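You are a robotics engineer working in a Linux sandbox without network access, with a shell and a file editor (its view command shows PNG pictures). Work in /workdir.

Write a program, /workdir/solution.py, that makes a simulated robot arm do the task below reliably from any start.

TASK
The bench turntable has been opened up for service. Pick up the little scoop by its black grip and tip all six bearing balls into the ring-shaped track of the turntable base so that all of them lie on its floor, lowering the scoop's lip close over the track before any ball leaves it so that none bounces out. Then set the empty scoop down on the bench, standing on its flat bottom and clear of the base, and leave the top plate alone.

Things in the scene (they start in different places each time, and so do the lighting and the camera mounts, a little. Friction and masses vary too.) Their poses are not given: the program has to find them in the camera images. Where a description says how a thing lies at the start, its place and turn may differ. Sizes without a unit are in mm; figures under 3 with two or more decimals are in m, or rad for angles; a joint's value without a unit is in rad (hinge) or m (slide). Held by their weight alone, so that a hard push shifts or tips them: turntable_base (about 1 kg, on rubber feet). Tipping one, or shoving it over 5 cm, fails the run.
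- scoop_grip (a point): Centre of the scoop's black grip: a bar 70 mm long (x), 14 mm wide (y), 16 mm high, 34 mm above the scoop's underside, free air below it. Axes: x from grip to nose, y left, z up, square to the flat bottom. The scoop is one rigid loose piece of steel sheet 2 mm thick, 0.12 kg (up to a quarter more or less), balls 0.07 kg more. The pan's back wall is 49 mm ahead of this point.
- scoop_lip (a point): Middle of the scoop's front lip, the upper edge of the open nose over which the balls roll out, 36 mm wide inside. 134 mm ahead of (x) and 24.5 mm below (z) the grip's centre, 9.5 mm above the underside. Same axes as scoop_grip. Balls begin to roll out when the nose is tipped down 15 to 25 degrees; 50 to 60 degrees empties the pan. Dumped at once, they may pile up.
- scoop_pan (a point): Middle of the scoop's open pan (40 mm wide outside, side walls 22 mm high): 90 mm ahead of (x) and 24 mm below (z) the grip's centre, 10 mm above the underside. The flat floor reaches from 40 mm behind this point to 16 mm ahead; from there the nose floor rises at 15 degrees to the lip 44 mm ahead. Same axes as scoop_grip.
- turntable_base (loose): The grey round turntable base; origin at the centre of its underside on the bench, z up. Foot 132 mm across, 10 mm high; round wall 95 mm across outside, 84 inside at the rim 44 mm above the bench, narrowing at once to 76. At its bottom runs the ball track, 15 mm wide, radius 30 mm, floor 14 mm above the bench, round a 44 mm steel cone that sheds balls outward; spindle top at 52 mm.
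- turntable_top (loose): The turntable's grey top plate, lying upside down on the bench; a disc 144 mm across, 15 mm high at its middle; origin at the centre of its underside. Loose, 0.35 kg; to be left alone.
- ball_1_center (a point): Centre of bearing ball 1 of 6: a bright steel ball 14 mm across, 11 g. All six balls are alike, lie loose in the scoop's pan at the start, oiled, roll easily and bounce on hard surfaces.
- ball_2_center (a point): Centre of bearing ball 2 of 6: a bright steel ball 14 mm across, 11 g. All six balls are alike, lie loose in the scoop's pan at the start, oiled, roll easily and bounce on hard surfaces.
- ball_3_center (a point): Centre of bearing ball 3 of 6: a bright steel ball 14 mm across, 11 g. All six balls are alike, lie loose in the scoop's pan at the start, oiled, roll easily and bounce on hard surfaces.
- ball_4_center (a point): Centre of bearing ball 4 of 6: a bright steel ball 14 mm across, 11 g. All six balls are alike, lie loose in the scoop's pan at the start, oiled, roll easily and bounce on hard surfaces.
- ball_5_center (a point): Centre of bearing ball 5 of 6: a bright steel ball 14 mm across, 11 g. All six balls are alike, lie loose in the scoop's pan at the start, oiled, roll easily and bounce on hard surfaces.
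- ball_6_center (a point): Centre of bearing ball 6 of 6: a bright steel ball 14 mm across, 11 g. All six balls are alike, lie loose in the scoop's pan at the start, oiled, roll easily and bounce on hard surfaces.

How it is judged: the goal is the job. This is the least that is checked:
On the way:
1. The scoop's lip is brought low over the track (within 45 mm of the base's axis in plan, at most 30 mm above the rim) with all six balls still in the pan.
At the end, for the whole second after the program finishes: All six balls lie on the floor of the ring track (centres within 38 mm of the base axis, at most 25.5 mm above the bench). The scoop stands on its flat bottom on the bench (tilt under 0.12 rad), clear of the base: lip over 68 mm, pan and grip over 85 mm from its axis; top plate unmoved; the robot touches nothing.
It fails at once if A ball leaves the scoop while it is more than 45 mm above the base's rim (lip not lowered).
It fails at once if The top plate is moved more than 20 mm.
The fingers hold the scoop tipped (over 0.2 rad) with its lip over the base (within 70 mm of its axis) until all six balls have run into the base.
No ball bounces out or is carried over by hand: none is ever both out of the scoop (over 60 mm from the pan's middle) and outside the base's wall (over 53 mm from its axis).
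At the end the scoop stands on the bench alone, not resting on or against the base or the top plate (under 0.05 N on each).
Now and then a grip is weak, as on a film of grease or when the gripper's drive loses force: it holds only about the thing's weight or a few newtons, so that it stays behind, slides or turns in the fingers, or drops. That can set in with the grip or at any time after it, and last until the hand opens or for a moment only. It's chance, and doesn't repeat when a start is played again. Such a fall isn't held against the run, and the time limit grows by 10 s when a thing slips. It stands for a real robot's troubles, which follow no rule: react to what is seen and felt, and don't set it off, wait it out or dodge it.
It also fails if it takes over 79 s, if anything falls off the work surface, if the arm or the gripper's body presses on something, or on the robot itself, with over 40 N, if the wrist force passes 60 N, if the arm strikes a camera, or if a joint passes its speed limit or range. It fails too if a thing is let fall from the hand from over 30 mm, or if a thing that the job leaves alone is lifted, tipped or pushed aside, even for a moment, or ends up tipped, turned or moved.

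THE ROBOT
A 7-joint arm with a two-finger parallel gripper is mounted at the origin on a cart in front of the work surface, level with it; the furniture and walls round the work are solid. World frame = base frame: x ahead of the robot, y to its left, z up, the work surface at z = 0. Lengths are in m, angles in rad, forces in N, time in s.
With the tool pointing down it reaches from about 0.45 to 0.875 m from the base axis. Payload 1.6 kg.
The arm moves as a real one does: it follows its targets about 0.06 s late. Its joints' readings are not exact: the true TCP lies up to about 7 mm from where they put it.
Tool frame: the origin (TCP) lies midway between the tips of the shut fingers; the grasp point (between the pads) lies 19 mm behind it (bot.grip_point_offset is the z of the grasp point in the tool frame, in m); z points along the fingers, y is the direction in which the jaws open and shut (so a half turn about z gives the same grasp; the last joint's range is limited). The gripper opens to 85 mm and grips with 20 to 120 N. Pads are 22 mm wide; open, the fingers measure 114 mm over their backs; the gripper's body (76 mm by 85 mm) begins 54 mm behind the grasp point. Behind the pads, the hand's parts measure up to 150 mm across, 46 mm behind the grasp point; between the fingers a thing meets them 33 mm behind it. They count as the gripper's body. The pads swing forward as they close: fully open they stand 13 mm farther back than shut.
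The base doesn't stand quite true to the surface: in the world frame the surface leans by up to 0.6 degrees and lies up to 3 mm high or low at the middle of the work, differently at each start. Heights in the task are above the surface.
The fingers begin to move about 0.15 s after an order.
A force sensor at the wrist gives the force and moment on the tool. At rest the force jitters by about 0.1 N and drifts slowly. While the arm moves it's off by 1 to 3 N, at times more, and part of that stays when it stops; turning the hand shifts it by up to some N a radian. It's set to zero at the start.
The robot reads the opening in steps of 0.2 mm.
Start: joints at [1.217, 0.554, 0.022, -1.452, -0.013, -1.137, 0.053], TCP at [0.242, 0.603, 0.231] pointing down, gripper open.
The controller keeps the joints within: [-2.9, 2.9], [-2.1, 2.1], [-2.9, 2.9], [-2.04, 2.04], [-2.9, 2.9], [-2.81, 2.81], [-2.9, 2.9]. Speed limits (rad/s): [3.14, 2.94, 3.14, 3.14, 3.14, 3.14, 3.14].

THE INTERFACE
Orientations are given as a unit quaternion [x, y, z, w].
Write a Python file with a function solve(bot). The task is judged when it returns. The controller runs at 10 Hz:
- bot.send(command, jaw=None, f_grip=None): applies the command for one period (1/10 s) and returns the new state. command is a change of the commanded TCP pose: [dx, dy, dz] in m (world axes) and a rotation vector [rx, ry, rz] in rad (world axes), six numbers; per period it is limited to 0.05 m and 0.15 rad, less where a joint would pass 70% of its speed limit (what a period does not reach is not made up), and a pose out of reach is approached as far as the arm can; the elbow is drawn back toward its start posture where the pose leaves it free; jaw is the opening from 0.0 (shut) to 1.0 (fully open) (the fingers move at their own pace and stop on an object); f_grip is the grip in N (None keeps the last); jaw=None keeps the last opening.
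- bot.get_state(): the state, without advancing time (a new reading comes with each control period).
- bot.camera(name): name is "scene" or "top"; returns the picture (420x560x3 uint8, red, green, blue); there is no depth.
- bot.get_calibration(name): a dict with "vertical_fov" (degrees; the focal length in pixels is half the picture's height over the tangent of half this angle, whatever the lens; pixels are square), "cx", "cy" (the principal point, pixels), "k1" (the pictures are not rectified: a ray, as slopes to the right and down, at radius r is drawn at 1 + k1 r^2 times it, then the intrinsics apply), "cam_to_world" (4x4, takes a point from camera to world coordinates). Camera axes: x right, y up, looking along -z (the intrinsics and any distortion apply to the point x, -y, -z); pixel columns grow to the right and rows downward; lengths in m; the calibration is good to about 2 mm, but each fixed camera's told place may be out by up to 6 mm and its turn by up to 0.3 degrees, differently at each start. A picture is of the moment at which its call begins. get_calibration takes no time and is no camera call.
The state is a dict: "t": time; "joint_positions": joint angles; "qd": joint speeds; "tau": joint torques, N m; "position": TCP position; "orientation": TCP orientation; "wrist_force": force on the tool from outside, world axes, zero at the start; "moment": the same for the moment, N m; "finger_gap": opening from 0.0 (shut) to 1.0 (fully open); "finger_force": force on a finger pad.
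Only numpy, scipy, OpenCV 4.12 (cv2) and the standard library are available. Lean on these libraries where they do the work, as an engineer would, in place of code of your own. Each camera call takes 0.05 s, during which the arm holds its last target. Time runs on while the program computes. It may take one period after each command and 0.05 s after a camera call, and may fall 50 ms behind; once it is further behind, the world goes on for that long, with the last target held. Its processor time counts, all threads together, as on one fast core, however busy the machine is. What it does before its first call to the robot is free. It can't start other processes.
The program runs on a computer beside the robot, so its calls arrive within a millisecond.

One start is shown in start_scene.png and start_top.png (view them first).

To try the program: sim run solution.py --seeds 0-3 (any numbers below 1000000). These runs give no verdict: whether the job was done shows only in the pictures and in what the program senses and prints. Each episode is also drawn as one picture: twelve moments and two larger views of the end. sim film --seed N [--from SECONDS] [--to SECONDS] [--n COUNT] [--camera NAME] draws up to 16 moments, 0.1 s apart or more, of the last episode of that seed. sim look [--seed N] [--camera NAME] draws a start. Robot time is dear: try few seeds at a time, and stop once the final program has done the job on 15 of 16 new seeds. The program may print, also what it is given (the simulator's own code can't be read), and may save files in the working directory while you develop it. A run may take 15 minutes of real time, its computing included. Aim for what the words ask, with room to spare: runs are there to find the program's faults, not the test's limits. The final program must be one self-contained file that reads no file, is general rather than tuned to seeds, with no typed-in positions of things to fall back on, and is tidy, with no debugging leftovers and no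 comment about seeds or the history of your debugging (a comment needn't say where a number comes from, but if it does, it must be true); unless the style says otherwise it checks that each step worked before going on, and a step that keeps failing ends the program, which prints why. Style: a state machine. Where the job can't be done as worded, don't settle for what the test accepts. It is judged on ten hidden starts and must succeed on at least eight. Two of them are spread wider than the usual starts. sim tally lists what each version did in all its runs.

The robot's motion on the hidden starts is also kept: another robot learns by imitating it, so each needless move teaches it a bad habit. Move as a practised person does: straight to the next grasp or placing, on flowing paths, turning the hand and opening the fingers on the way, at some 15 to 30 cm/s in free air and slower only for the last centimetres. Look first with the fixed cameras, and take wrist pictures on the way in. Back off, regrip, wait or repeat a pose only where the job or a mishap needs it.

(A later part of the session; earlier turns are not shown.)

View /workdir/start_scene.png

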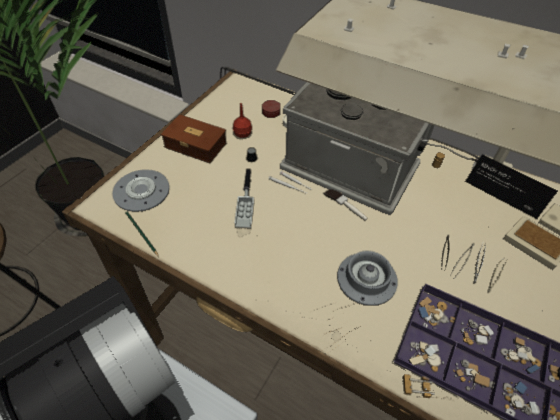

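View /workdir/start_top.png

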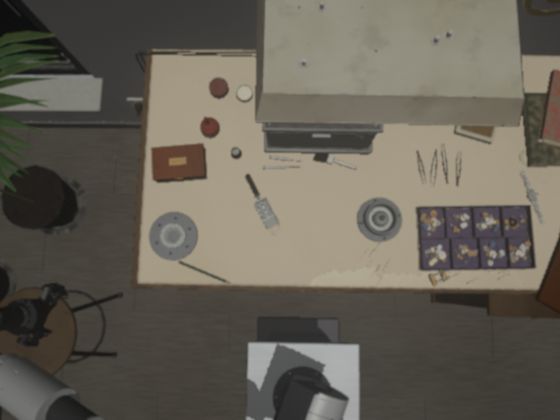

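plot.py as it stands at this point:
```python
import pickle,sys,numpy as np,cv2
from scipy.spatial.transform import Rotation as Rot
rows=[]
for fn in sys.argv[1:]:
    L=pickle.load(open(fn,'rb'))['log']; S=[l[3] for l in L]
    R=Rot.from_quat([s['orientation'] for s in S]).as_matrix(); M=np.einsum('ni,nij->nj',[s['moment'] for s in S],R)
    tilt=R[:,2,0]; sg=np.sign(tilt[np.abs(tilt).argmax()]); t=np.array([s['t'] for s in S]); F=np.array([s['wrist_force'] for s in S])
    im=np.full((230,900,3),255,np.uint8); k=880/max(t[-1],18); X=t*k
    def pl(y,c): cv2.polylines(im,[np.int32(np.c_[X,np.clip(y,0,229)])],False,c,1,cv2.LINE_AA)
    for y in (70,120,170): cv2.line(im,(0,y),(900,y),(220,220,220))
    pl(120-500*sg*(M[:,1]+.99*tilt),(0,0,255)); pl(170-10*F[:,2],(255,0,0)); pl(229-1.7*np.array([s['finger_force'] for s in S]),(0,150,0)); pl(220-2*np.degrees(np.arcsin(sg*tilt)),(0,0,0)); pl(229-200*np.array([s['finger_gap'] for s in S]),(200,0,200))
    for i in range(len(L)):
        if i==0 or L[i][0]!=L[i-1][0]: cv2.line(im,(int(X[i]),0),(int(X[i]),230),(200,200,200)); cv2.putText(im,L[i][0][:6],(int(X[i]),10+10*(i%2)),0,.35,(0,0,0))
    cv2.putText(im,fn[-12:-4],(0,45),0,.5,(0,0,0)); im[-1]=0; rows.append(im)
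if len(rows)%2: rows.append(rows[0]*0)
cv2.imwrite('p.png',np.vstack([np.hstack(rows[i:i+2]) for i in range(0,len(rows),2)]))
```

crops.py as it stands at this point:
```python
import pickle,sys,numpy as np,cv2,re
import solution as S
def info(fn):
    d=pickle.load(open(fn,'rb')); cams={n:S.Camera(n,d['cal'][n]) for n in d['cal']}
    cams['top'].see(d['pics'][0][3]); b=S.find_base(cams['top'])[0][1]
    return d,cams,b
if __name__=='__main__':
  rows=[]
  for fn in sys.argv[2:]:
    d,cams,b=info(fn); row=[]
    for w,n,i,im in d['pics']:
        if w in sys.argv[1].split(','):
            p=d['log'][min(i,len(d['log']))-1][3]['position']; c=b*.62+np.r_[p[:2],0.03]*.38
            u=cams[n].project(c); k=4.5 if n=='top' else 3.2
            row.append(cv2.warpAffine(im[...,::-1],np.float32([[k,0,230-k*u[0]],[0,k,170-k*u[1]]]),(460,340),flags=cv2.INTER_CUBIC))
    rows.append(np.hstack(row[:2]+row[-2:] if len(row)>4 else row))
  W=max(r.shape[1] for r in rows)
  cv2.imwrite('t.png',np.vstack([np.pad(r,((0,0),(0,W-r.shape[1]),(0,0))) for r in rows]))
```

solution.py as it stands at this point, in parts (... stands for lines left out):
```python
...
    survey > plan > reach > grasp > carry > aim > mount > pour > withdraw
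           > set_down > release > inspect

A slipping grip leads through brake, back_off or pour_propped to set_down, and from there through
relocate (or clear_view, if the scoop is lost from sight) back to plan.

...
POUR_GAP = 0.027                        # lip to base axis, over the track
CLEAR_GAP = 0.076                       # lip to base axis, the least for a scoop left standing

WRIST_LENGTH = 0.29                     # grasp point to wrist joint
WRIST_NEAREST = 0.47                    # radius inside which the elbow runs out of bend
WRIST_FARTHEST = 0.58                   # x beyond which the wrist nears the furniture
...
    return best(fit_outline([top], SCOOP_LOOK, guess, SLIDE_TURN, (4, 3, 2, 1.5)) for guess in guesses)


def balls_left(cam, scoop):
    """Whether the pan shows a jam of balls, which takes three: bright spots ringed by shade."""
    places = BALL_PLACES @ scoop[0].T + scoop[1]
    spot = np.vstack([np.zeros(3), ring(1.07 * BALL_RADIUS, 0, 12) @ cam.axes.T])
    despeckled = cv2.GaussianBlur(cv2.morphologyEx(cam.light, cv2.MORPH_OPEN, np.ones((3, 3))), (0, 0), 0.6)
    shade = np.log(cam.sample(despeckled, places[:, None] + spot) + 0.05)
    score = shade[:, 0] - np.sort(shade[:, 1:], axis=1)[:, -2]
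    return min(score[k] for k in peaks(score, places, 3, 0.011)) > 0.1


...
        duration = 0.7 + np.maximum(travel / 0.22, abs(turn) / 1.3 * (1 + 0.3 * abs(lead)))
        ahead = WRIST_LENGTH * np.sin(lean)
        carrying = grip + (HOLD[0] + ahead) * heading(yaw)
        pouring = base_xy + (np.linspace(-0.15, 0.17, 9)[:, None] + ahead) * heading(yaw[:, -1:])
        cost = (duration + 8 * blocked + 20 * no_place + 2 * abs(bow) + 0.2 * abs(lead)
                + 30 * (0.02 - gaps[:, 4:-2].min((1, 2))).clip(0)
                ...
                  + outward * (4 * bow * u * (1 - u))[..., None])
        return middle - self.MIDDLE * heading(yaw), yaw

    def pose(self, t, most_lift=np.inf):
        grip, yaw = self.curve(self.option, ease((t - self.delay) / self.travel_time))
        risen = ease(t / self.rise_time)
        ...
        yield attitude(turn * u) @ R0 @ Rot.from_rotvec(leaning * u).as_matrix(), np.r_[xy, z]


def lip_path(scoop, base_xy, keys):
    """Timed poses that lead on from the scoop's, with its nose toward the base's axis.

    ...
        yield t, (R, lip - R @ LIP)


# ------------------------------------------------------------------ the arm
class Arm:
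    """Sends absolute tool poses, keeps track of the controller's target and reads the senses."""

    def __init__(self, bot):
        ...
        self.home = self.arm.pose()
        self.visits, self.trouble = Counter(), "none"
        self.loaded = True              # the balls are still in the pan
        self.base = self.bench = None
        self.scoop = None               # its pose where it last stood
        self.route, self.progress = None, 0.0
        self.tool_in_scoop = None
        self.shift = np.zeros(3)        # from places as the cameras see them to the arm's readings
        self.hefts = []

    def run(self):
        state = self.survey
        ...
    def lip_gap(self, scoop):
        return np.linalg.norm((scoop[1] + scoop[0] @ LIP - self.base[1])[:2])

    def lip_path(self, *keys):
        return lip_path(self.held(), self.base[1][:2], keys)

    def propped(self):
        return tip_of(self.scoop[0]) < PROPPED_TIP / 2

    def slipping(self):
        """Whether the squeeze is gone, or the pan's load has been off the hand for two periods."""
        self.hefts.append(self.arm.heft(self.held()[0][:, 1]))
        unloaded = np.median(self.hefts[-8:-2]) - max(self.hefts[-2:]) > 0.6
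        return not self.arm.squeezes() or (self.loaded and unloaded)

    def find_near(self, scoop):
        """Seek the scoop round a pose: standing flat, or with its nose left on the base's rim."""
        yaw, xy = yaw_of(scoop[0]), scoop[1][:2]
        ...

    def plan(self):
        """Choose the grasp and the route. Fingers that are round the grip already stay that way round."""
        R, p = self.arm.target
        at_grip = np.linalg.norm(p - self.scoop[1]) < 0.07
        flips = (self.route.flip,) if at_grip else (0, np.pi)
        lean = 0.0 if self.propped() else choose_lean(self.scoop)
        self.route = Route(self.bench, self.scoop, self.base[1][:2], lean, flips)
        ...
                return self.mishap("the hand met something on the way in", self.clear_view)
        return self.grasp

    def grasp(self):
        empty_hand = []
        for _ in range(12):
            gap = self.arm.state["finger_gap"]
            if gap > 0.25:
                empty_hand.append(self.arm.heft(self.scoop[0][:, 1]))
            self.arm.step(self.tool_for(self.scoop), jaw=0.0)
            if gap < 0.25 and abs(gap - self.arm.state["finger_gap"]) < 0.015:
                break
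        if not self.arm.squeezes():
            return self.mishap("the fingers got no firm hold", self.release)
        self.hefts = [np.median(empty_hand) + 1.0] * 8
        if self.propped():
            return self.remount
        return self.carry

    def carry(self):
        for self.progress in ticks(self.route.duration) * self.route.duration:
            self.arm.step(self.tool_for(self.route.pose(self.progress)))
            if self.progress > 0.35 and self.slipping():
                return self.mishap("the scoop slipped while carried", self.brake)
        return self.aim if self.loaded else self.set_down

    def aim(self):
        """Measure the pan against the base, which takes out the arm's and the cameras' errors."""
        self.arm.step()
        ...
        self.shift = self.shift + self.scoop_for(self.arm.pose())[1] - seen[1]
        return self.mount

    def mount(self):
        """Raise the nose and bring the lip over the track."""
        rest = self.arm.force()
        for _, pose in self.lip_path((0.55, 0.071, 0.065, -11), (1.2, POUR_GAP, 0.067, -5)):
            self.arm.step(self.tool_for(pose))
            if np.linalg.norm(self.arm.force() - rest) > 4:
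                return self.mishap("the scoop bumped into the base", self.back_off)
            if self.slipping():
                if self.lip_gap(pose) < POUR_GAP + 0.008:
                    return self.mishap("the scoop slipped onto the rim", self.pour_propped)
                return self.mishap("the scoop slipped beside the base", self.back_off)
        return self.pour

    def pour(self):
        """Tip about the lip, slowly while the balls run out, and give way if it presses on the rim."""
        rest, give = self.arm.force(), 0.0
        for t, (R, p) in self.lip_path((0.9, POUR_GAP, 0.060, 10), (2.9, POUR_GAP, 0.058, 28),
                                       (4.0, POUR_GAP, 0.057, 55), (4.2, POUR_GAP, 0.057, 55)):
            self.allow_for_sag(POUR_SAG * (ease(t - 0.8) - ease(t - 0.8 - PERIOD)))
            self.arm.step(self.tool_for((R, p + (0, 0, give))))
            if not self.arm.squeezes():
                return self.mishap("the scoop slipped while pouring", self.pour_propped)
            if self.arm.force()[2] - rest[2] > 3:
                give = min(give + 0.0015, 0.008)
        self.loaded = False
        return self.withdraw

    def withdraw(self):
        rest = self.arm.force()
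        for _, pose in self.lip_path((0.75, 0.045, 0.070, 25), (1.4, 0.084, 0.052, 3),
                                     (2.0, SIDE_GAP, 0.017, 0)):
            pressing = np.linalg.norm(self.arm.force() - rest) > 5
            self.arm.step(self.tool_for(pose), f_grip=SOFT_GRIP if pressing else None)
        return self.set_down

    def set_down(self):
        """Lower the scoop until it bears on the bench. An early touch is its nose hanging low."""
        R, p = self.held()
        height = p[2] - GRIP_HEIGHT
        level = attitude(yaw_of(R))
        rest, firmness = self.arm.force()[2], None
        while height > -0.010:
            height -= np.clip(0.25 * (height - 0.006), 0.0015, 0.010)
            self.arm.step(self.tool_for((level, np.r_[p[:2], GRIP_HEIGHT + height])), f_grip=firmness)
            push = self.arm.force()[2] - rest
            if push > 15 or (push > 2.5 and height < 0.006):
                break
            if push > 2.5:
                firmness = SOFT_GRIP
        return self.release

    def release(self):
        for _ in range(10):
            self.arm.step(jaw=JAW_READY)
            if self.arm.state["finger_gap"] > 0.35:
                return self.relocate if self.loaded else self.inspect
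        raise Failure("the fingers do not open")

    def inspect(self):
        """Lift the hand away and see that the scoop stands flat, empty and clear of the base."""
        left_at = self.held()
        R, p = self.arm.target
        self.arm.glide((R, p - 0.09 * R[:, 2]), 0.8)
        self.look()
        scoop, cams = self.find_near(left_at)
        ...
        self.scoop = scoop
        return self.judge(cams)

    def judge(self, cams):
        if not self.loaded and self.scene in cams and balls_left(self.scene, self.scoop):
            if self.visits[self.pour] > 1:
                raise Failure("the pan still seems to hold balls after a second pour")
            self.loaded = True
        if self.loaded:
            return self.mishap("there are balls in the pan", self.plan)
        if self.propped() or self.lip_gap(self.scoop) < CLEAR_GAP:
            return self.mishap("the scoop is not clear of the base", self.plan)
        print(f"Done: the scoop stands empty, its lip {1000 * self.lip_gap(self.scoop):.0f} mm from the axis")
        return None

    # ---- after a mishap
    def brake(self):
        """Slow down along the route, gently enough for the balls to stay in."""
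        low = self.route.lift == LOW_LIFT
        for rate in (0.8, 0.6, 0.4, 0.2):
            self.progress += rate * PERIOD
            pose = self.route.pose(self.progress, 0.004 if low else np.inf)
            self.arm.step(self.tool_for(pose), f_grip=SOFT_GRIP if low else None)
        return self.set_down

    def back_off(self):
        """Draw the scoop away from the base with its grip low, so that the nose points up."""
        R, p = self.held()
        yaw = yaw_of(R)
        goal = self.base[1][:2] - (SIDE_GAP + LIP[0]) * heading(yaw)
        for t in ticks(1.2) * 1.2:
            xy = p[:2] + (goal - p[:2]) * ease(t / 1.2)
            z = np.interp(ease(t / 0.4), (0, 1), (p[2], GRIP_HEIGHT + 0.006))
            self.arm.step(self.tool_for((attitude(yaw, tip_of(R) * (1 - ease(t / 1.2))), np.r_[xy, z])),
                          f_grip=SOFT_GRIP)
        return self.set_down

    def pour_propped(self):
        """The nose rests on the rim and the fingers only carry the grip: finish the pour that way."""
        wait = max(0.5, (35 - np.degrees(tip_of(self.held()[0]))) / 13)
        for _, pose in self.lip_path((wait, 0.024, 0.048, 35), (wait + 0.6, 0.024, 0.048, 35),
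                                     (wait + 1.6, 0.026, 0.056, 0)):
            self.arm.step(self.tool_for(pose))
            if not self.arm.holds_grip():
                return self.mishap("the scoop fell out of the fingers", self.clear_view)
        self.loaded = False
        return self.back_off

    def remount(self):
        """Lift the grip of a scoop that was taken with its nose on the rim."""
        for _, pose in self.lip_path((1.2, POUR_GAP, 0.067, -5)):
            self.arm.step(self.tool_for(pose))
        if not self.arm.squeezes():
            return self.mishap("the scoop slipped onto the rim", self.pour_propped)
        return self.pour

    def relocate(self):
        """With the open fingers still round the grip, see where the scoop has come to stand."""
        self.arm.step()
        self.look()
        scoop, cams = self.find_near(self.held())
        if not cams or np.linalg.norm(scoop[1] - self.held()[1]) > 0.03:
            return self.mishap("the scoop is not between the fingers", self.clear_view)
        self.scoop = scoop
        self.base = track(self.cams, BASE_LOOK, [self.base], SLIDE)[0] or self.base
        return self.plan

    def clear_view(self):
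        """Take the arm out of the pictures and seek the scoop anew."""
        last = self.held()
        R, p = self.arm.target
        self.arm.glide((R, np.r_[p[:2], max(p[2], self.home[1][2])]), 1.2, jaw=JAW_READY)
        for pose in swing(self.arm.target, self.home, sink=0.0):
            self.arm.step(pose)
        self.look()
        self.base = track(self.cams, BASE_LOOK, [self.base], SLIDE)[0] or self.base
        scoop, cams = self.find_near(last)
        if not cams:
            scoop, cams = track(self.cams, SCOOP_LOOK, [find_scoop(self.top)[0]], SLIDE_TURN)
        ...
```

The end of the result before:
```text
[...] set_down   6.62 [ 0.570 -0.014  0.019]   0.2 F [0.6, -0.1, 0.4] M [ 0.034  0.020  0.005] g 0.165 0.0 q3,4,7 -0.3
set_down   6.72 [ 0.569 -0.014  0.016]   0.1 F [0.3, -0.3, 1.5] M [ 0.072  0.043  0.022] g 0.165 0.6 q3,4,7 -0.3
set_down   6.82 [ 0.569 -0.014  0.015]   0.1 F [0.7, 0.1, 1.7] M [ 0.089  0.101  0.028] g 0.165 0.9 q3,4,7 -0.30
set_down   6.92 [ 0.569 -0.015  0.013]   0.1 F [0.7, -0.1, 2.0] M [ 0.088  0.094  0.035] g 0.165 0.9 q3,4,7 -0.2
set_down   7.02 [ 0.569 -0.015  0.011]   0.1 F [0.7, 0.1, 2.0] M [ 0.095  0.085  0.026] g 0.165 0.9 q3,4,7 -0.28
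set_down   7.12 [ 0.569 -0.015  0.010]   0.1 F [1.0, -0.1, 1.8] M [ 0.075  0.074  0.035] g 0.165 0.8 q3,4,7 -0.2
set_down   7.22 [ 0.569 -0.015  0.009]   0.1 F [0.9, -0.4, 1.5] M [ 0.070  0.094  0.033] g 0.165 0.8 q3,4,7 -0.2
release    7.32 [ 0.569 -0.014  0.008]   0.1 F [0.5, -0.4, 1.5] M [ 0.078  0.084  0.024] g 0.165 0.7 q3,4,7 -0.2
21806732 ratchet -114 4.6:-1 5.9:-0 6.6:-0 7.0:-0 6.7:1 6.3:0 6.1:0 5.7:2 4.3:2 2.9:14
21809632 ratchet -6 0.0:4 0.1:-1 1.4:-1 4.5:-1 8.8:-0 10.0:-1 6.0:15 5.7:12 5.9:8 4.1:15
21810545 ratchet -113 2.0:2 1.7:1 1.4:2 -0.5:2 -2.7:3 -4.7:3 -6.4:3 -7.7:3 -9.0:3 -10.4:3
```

```bash
cd /workdir; python3 - <<'E'
s=open('solution.py').read()
def between(a,b,new):
    global s
    i=s.index(a); j=s.index(b,i); s=s[:i]+new+s[j:]
def rep(a,b):
    global s
    assert a in s,a
    s=s.replace(a,b)
between("def balls_left","    places = BALL",'''def ball_scores(cam, scoop):
    """The three places in the pan most like a ball, a bright spot ringed by shade; best first."""
''')
rep("    return min(score[k] for k in peaks(score, places, 3, 0.011)) > 0.1","    return [score[k] for k in peaks(score, places, 3, 0.011)]")
rep("np.linspace(-0.15, 0.17, 9)","np.linspace(-0.28, 0.17, 10)")
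between("    def pose(self, t, most_lift","\n\ndef swing",'''    def pose(self, t):
        grip, yaw = self.curve(self.option, ease((t - self.delay) / self.travel_time))
        risen = ease(t / self.rise_time)
        return attitude(yaw, NOSE_UP * risen), np.r_[grip, GRIP_HEIGHT + self.lift * risen]
''')
rep("WRIST_LENGTH = 0.29 ",'''# Keys of the lip's path: (time, distance from the base's axis, height, tip in degrees).
# The pour starts at time 0; the keys before it bring the lip over the rim with the grip kept low.
MOUNT_KEYS = [(-0.9, 0.070, 0.064, -19), (-0.45, 0.042, 0.069, -16)]
POUR_KEYS = [(0.0, POUR_GAP, 0.066, -4), (0.7, POUR_GAP, 0.060, 10), (2.7, POUR_GAP, 0.058, 28),
             (3.8, POUR_GAP, 0.057, 55), (4.0, POUR_GAP, 0.057, 55)]
WITHDRAW_KEYS = [(0.75, 0.045, 0.070, 25), (1.4, 0.084, 0.052, 3), (2.0, SIDE_GAP, 0.017, 0)]

WRIST_LENGTH = 0.29 ''')
between("def lip_path(scoop","\n\n# ------------------------------------------------------------------ the arm",'''def lip_path(scoop, base_xy, keys, start):
    """Timed poses that lead from the scoop's, at the time `start`, smoothly through the keys."""
    R, p = scoop
    yaw, end = yaw_of(R), keys[-1][0]
    rows = [(start, *(p + R @ LIP), tip_of(R))]
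    rows += [(t, *(base_xy - gap * heading(yaw)), z, np.radians(tip)) for t, gap, z, tip in keys]
    rows = np.array([(start - 1, *rows[0][1:])] + rows + [(end + 1, *rows[-1][1:])])   # at rest at both ends
    curve = PchipInterpolator(rows[:, 0], rows[:, 1:])
    for t in start + ticks(end - start) * (end - start):
        *lip, tip = curve(t)
        R = attitude(yaw, tip)
        yield t, (R, lip - R @ LIP)
''')
rep('''    def lip_path(self, *keys):
        return lip_path(self.held(), self.base[1][:2], keys)
''','''    def lip_path(self, keys, start=0.0):
        return lip_path(self.held(), self.base[1][:2], keys, start)

    def push(self):
        """The upward force on the hand, over that on the empty hand."""
        return self.arm.force()[2] - self.empty_force
''')
rep('''        self.hefts = []
''','''        self.path = None                # what is left of the lip's path
        self.hefts, self.empty_force = [], 0.0
''')
rep('''        self.base = self.bench = None
''','''        self.disturbed = False          # the last pour did not go as planned
        self.base = self.bench = None
''')
between("    def slipping(self)","    def find_near",'''    def unloaded(self):
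        """Whether the full pan's load has been off the hand for two periods."""
        self.hefts.append(self.arm.heft(self.held()[0][:, 1]))
        return self.loaded and np.median(self.hefts[-8:-2]) - max(self.hefts[-2:]) > 0.6

''')
rep('''        R, p = self.arm.target
        at_grip = np.linalg.norm(p - self.scoop[1]) < 0.07
''','''        at_grip = self.arm.target[1][2] < GRIP_HEIGHT + 0.03
''')
between("    def grasp(self)","    def aim(self)",'''    def grasp(self):
        empty_hand = []
        for _ in range(12):
            gap = self.arm.state["finger_gap"]
            if gap > 0.25:
                empty_hand.append((self.arm.heft(self.scoop[0][:, 1]), self.arm.force()[2]))
            self.arm.step(self.tool_for(self.scoop), jaw=0.0)
            if gap < 0.25 and abs(gap - self.arm.state["finger_gap"]) < 0.015:
                break
        heft, self.empty_force = np.median(empty_hand, axis=0)
        self.hefts = [heft + 1.0] * 8   # what the lift should bring
        if not self.arm.squeezes():
            return self.mishap("the fingers got no firm hold", self.release)
        return self.remount if self.propped() else self.carry

    def carry(self):
        for self.progress in ticks(self.route.duration) * self.route.duration:
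            self.arm.step(self.tool_for(self.route.pose(self.progress)))
            if not self.arm.squeezes() or (self.progress > 0.35 and self.unloaded()):
                return self.mishap("the scoop slipped while carried", self.brake)
        return self.aim if self.loaded else self.set_down

''')
between("    def mount(self)","    def release(self)",'''    def mount(self):
        """Raise the nose and bring the lip over the track."""
        rest = self.arm.force()
        self.path = self.lip_path(MOUNT_KEYS + POUR_KEYS, start=-1.6)
        for t, pose in self.path:
            self.arm.step(self.tool_for(pose))
            if not self.arm.squeezes() or self.unloaded():
                return self.mishap("the scoop slipped on its way over the rim", self.assess)
            if np.linalg.norm(self.arm.force() - rest) > 4.5:
                return self.mishap("the scoop bumped into the base", self.back_off)
            if t > -PERIOD / 2:
                return self.pour

    def pour(self):
        """Tip about the lip, slowly while the balls run out, and give way if it presses on the rim."""
        rest, give = self.push(), 0.0
        for t, (R, p) in self.path:
            self.allow_for_sag(POUR_SAG * (ease(t - 0.6) - ease(t - 0.6 - PERIOD)))
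            self.arm.step(self.tool_for((R, p + (0, 0, give))))
            if not self.arm.squeezes():
                return self.mishap("the scoop slipped while pouring", self.pour_propped)
            if self.push() - rest > 3:
                give = min(give + 0.0015, 0.008)
        self.loaded = self.disturbed = False
        return self.withdraw

    def withdraw(self):
        """Level the scoop on the way to the base's side. If it has slipped, set_down feels the way down."""
        rest, slipped = self.arm.force(), False
        for t, pose in self.lip_path(WITHDRAW_KEYS):
            self.arm.step(self.tool_for(pose), f_grip=SOFT_GRIP if slipped else None)
            if not self.arm.holds_grip():
                return self.mishap("the scoop fell out of the fingers", self.clear_view)
            slipped |= not self.arm.squeezes() or np.linalg.norm(self.arm.force() - rest) > 5
            if slipped and WITHDRAW_KEYS[1][0] <= t < WITHDRAW_KEYS[2][0] - 0.25:
                return self.mishap("the empty scoop slipped", self.set_down)
        return self.set_down

    def set_down(self):
        """Lower the scoop until it bears on the bench. An early touch is its nose hanging low."""
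        R, p = self.held()
        height, tip = p[2] - GRIP_HEIGHT, tip_of(R)
        rest, firmness = min(self.push(), 0.0), None
        while height > -0.006 and self.arm.holds_grip():
            push = self.push() - rest
            if push > 12 or (push > 2.5 and height < 0.006):
                break
            if push > 2.5:
                firmness = SOFT_GRIP
            height -= np.clip(0.25 * (height - 0.006), 0.0015, 0.002 if firmness else 0.005)
            tip *= 0.6
            pose = attitude(yaw_of(R), tip), np.r_[p[:2], GRIP_HEIGHT + height]
            self.arm.step(self.tool_for(pose), f_grip=firmness)
        return self.release

''')
between("    def judge(self","        if self.loaded:",'''    def judge(self, cams):
        """What is left to do with a scoop that has just been seen by these cameras."""
        if not self.loaded:
            # Only a jam, which takes three balls, outlasts a full pour; a disturbed one may leave one.
            scores = ball_scores(cams[-1], self.scoop)
            self.loaded = scores[0] > 0.035 if self.disturbed else scores[2] > 0.1
            if self.loaded and self.visits[self.withdraw] > 1:
                raise Failure("the pan still seems to hold balls after two full pours")
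''')
between("    def brake(self)","    def relocate",'''    def brake(self):
        """Slow down along the route without rising, gently enough for the balls to stay in."""
        R, p = self.held()
        if self.progress > self.route.delay:
            for rate in (0.8, 0.6, 0.4, 0.2):
                self.progress += rate * PERIOD
                ahead = self.route.pose(self.progress)
                p = np.r_[ahead[1][:2], p[2] - 0.002 * (self.push() < 1)]
                self.arm.step(self.tool_for((attitude(yaw_of(ahead[0]), tip_of(R)), p)))
        return self.set_down

    def assess(self):
        """See whether the nose of a scoop that slipped has landed on the rim or short of it."""
        R, p = self.held()
        if not self.arm.holds_grip():
            return self.mishap("the scoop fell out of the fingers", self.clear_view)
        if self.lip_gap((R, p)) < POUR_GAP + 0.005:
            return self.pour_propped
        if self.lip_gap((R, p)) > WALL_RADIUS + 0.010:
            return self.back_off
        self.arm.step()
        self.look()
        turns = [attitude(yaw_of(R), np.radians(tip)) for tip in (-14, 5)]
        guesses = [(turn, p + (R - turn) @ HOLD) for turn in turns]
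        seen, _ = best(fit_outline([self.scene], PAN_LOOK, guess, np.c_[SLIDE, tipping(guess, HOLD)], (4, 2, 1.5))
                       for guess in guesses)
        print("DBG assess", self.lip_gap((R, p)), np.degrees(tip_of(seen[0])), _)
        return self.pour_propped if tip_of(seen[0]) < np.radians(-5) else self.back_off

    def back_off(self):
        """Draw the scoop straight back from the base, then level it."""
        R, p = self.held()
        yaw = yaw_of(R)
        goal = np.r_[self.base[1][:2] - (SIDE_GAP + LIP[0]) * heading(yaw), p[2]]
        for u in ticks(1.2):
            self.arm.step(self.tool_for((attitude(yaw, tip_of(R) * ease(2 - 2 * u)), p + (goal - p) * ease(u))))
        return self.set_down

    def pour_propped(self):
        """The nose rests on the rim and the fingers only carry the grip: finish the pour that way."""
        tip = np.degrees(tip_of(self.held()[0]))
        t = max(0.8, (35 - tip) / 14)
        keys = [(t / 3, 0.024, 0.052, (2 * tip + 35) / 3), (t, 0.024, 0.048, 35), (t + 0.6, 0.024, 0.048, 35),
                (t + 1.6, 0.026, 0.056, 0), (t + 2.6, 0.034, 0.060, -17)]
        for _, pose in self.lip_path(keys):
            self.arm.step(self.tool_for(pose), f_grip=SOFT_GRIP)
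            if not self.arm.holds_grip() or self.push() > 12:
                return self.mishap("the scoop is no longer in the fingers", self.clear_view)
        self.loaded, self.disturbed = False, True
        return self.back_off

    def remount(self):
        """Lift a scoop that was taken with its nose on the rim: to pour, or to bring it away empty."""
        self.path = self.lip_path(MOUNT_KEYS[1:] + POUR_KEYS * self.loaded, start=-1.3)
        for t, pose in self.path:
            self.arm.step(self.tool_for(pose))
            if t > -PERIOD / 2:
                return self.pour
        return self.back_off

''')
rep("np.linalg.norm(scoop[1] - self.held()[1]) > 0.03","np.linalg.norm((scoop[1] - self.held()[1])[:2]) > 0.025")
rep("self.loaded = scores[0] > 0.035 if self.disturbed else scores[2] > 0.1","self.loaded = bool(scores[0] > 0.035 if self.disturbed else scores[2] > 0.1)")
rep("A slipping grip leads through brake, back_off or pour_propped","A slipping grip leads through brake, assess, back_off or pour_propped")
open('solution.py','w').write(s)
E
cat > faults.txt <<'E'
{17:('mount',4,.160,999,0),18:('pour',4,.19,2,0),19:('mount',11,.160,999,0),20:('pour',9,.160,999,0),21:('withdraw',1,.160,999,0)}
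E
sed -i 's/s.on>dur+3/s.on>dur+1/' fault.py; mv data/r*.pkl old/; sh gof.sh 17-21 | grep -v drawn;  python3 plot.py data/r*.pkl; python3 crops.py relocate,assess,clear_view,end data/r*.pkl
```

View /workdir/p.png

View /workdir/t.png

```text
seed 17: ran (22.06 s, 0.06 s of it while the program computed)
  peaks (forces smoothed over 0.04 s; joint_speed as a share of its limit): {'wrist_N': 10.99, 'joint_speed': 0.39}
  printed:
    DBG plan [0.465 0.126 0.   ] [ 0.528 -0.191  0.034] [106.   0.   0.] [0. 0.] 0.012
    FAULT ('mount', 4, 0.16, 999, 0)
    DBG aim [-0.0012 -0.0015  0.    ] ['scene'] -0.3 0.94
    6.9 s: the scoop slipped on its way over the rim; going on with assess
    DBG plan [0.465 0.126 0.   ] [ 0.526 -0.09   0.034] [105.   0.   0.] [0. 0.] 0.012
    DBG aim [ 0.0002 -0.0005  0.    ] ['scene'] 0.1 0.93
    Done: the scoop stands empty, its lip 92 mm from the axis
    REC /workdir/data/r21840449.pkl
seed 18: ran (26.86 s, 0.16 s of it while the program computed)
  peaks (forces smoothed over 0.04 s; joint_speed as a share of its limit): {'wrist_N': 17.31, 'joint_speed': 0.34}
  printed:
    DBG plan [ 0.461 -0.196  0.   ] [0.515 0.178 0.034] [172.  90.   0.] [0. 0.] 0.012
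    FAULT ('pour', 4, 0.19, 2, 0)
    DBG aim [-0.0024  0.0094  0.    ] ['top', 'scene'] 5.2 0.93
    8.4 s: the scoop slipped while pouring; going on with pour_propped
    8.7 s: the scoop is no longer in the fingers; going on with clear_view
    12.9 s: there are balls in the pan; going on with plan
    DBG plan [ 0.461 -0.196  0.   ] [ 0.489 -0.007  0.023] [-101.    0.    0.] [0. 0.] 0.012
    24.1 s: the empty scoop slipped; going on with set_down
    Done: the scoop stands empty, its lip 100 mm from the axis
    REC /workdir/data/r21845247.pkl
seed 19: ran (19.06 s, 0.16 s of it while the program computed)
  peaks (forces smoothed over 0.04 s; joint_speed as a share of its limit): {'wrist_N': 8.24, 'joint_speed': 0.46}
  printed:
    DBG plan [ 0.564 -0.025  0.   ] [0.484 0.157 0.034] [  79. -170.    0.] [0. 0.] 0.012
    FAULT ('mount', 11, 0.16, 999, 0)
    DBG aim [-0.0074  0.0142  0.    ] ['top', 'scene'] 1.9 0.97
    8.4 s: the scoop slipped on its way over the rim; going on with assess
    DBG assess 0.03977060005742186 -14.47201437828406 0.8783783783783784
    Done: the scoop stands empty, its lip 94 mm from the axis
    REC /workdir/data/r21841400.pkl
seed 20: ran (16.59 s, 0.09 s of it while the program computed)
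  peaks (forces smoothed over 0.04 s; joint_speed as a share of its limit): {'wrist_N': 2.97, 'joint_speed': 0.35}
  printed:
    DBG plan [ 0.411 -0.138  0.   ] [0.575 0.185 0.034] [-142.   30.    0.] [0. 0.] 0.012
    FAULT ('pour', 9, 0.16, 999, 0)
    DBG aim [-0.0006  0.0004  0.    ] ['top', 'scene'] 0.2 0.92
    8.2 s: the scoop slipped while pouring; going on with pour_propped
    Done: the scoop stands empty, its lip 93 mm from the axis
    REC /workdir/data/r21839449.pkl
seed 21: ran (18.92 s, 0.12 s of it while the program computed)
  peaks (forces smoothed over 0.04 s; joint_speed as a share of its limit): {'wrist_N': 8.19, 'joint_speed': 0.41}
  printed:
    DBG plan [0.441 0.19  0.   ] [ 0.481 -0.097  0.034] [-39. 140.   0.] [0.035 0.   ] 0.012
    FAULT ('withdraw', 1, 0.16, 999, 0)
    DBG aim [0.0047 0.0141 0.    ] ['top', 'scene'] -1.2 0.84
    14.5 s: the empty scoop slipped; going on with set_down
    Done: the scoop stands empty, its lip 83 mm from the axis
    REC /workdir/data/r21846522.pkl
5 run
```

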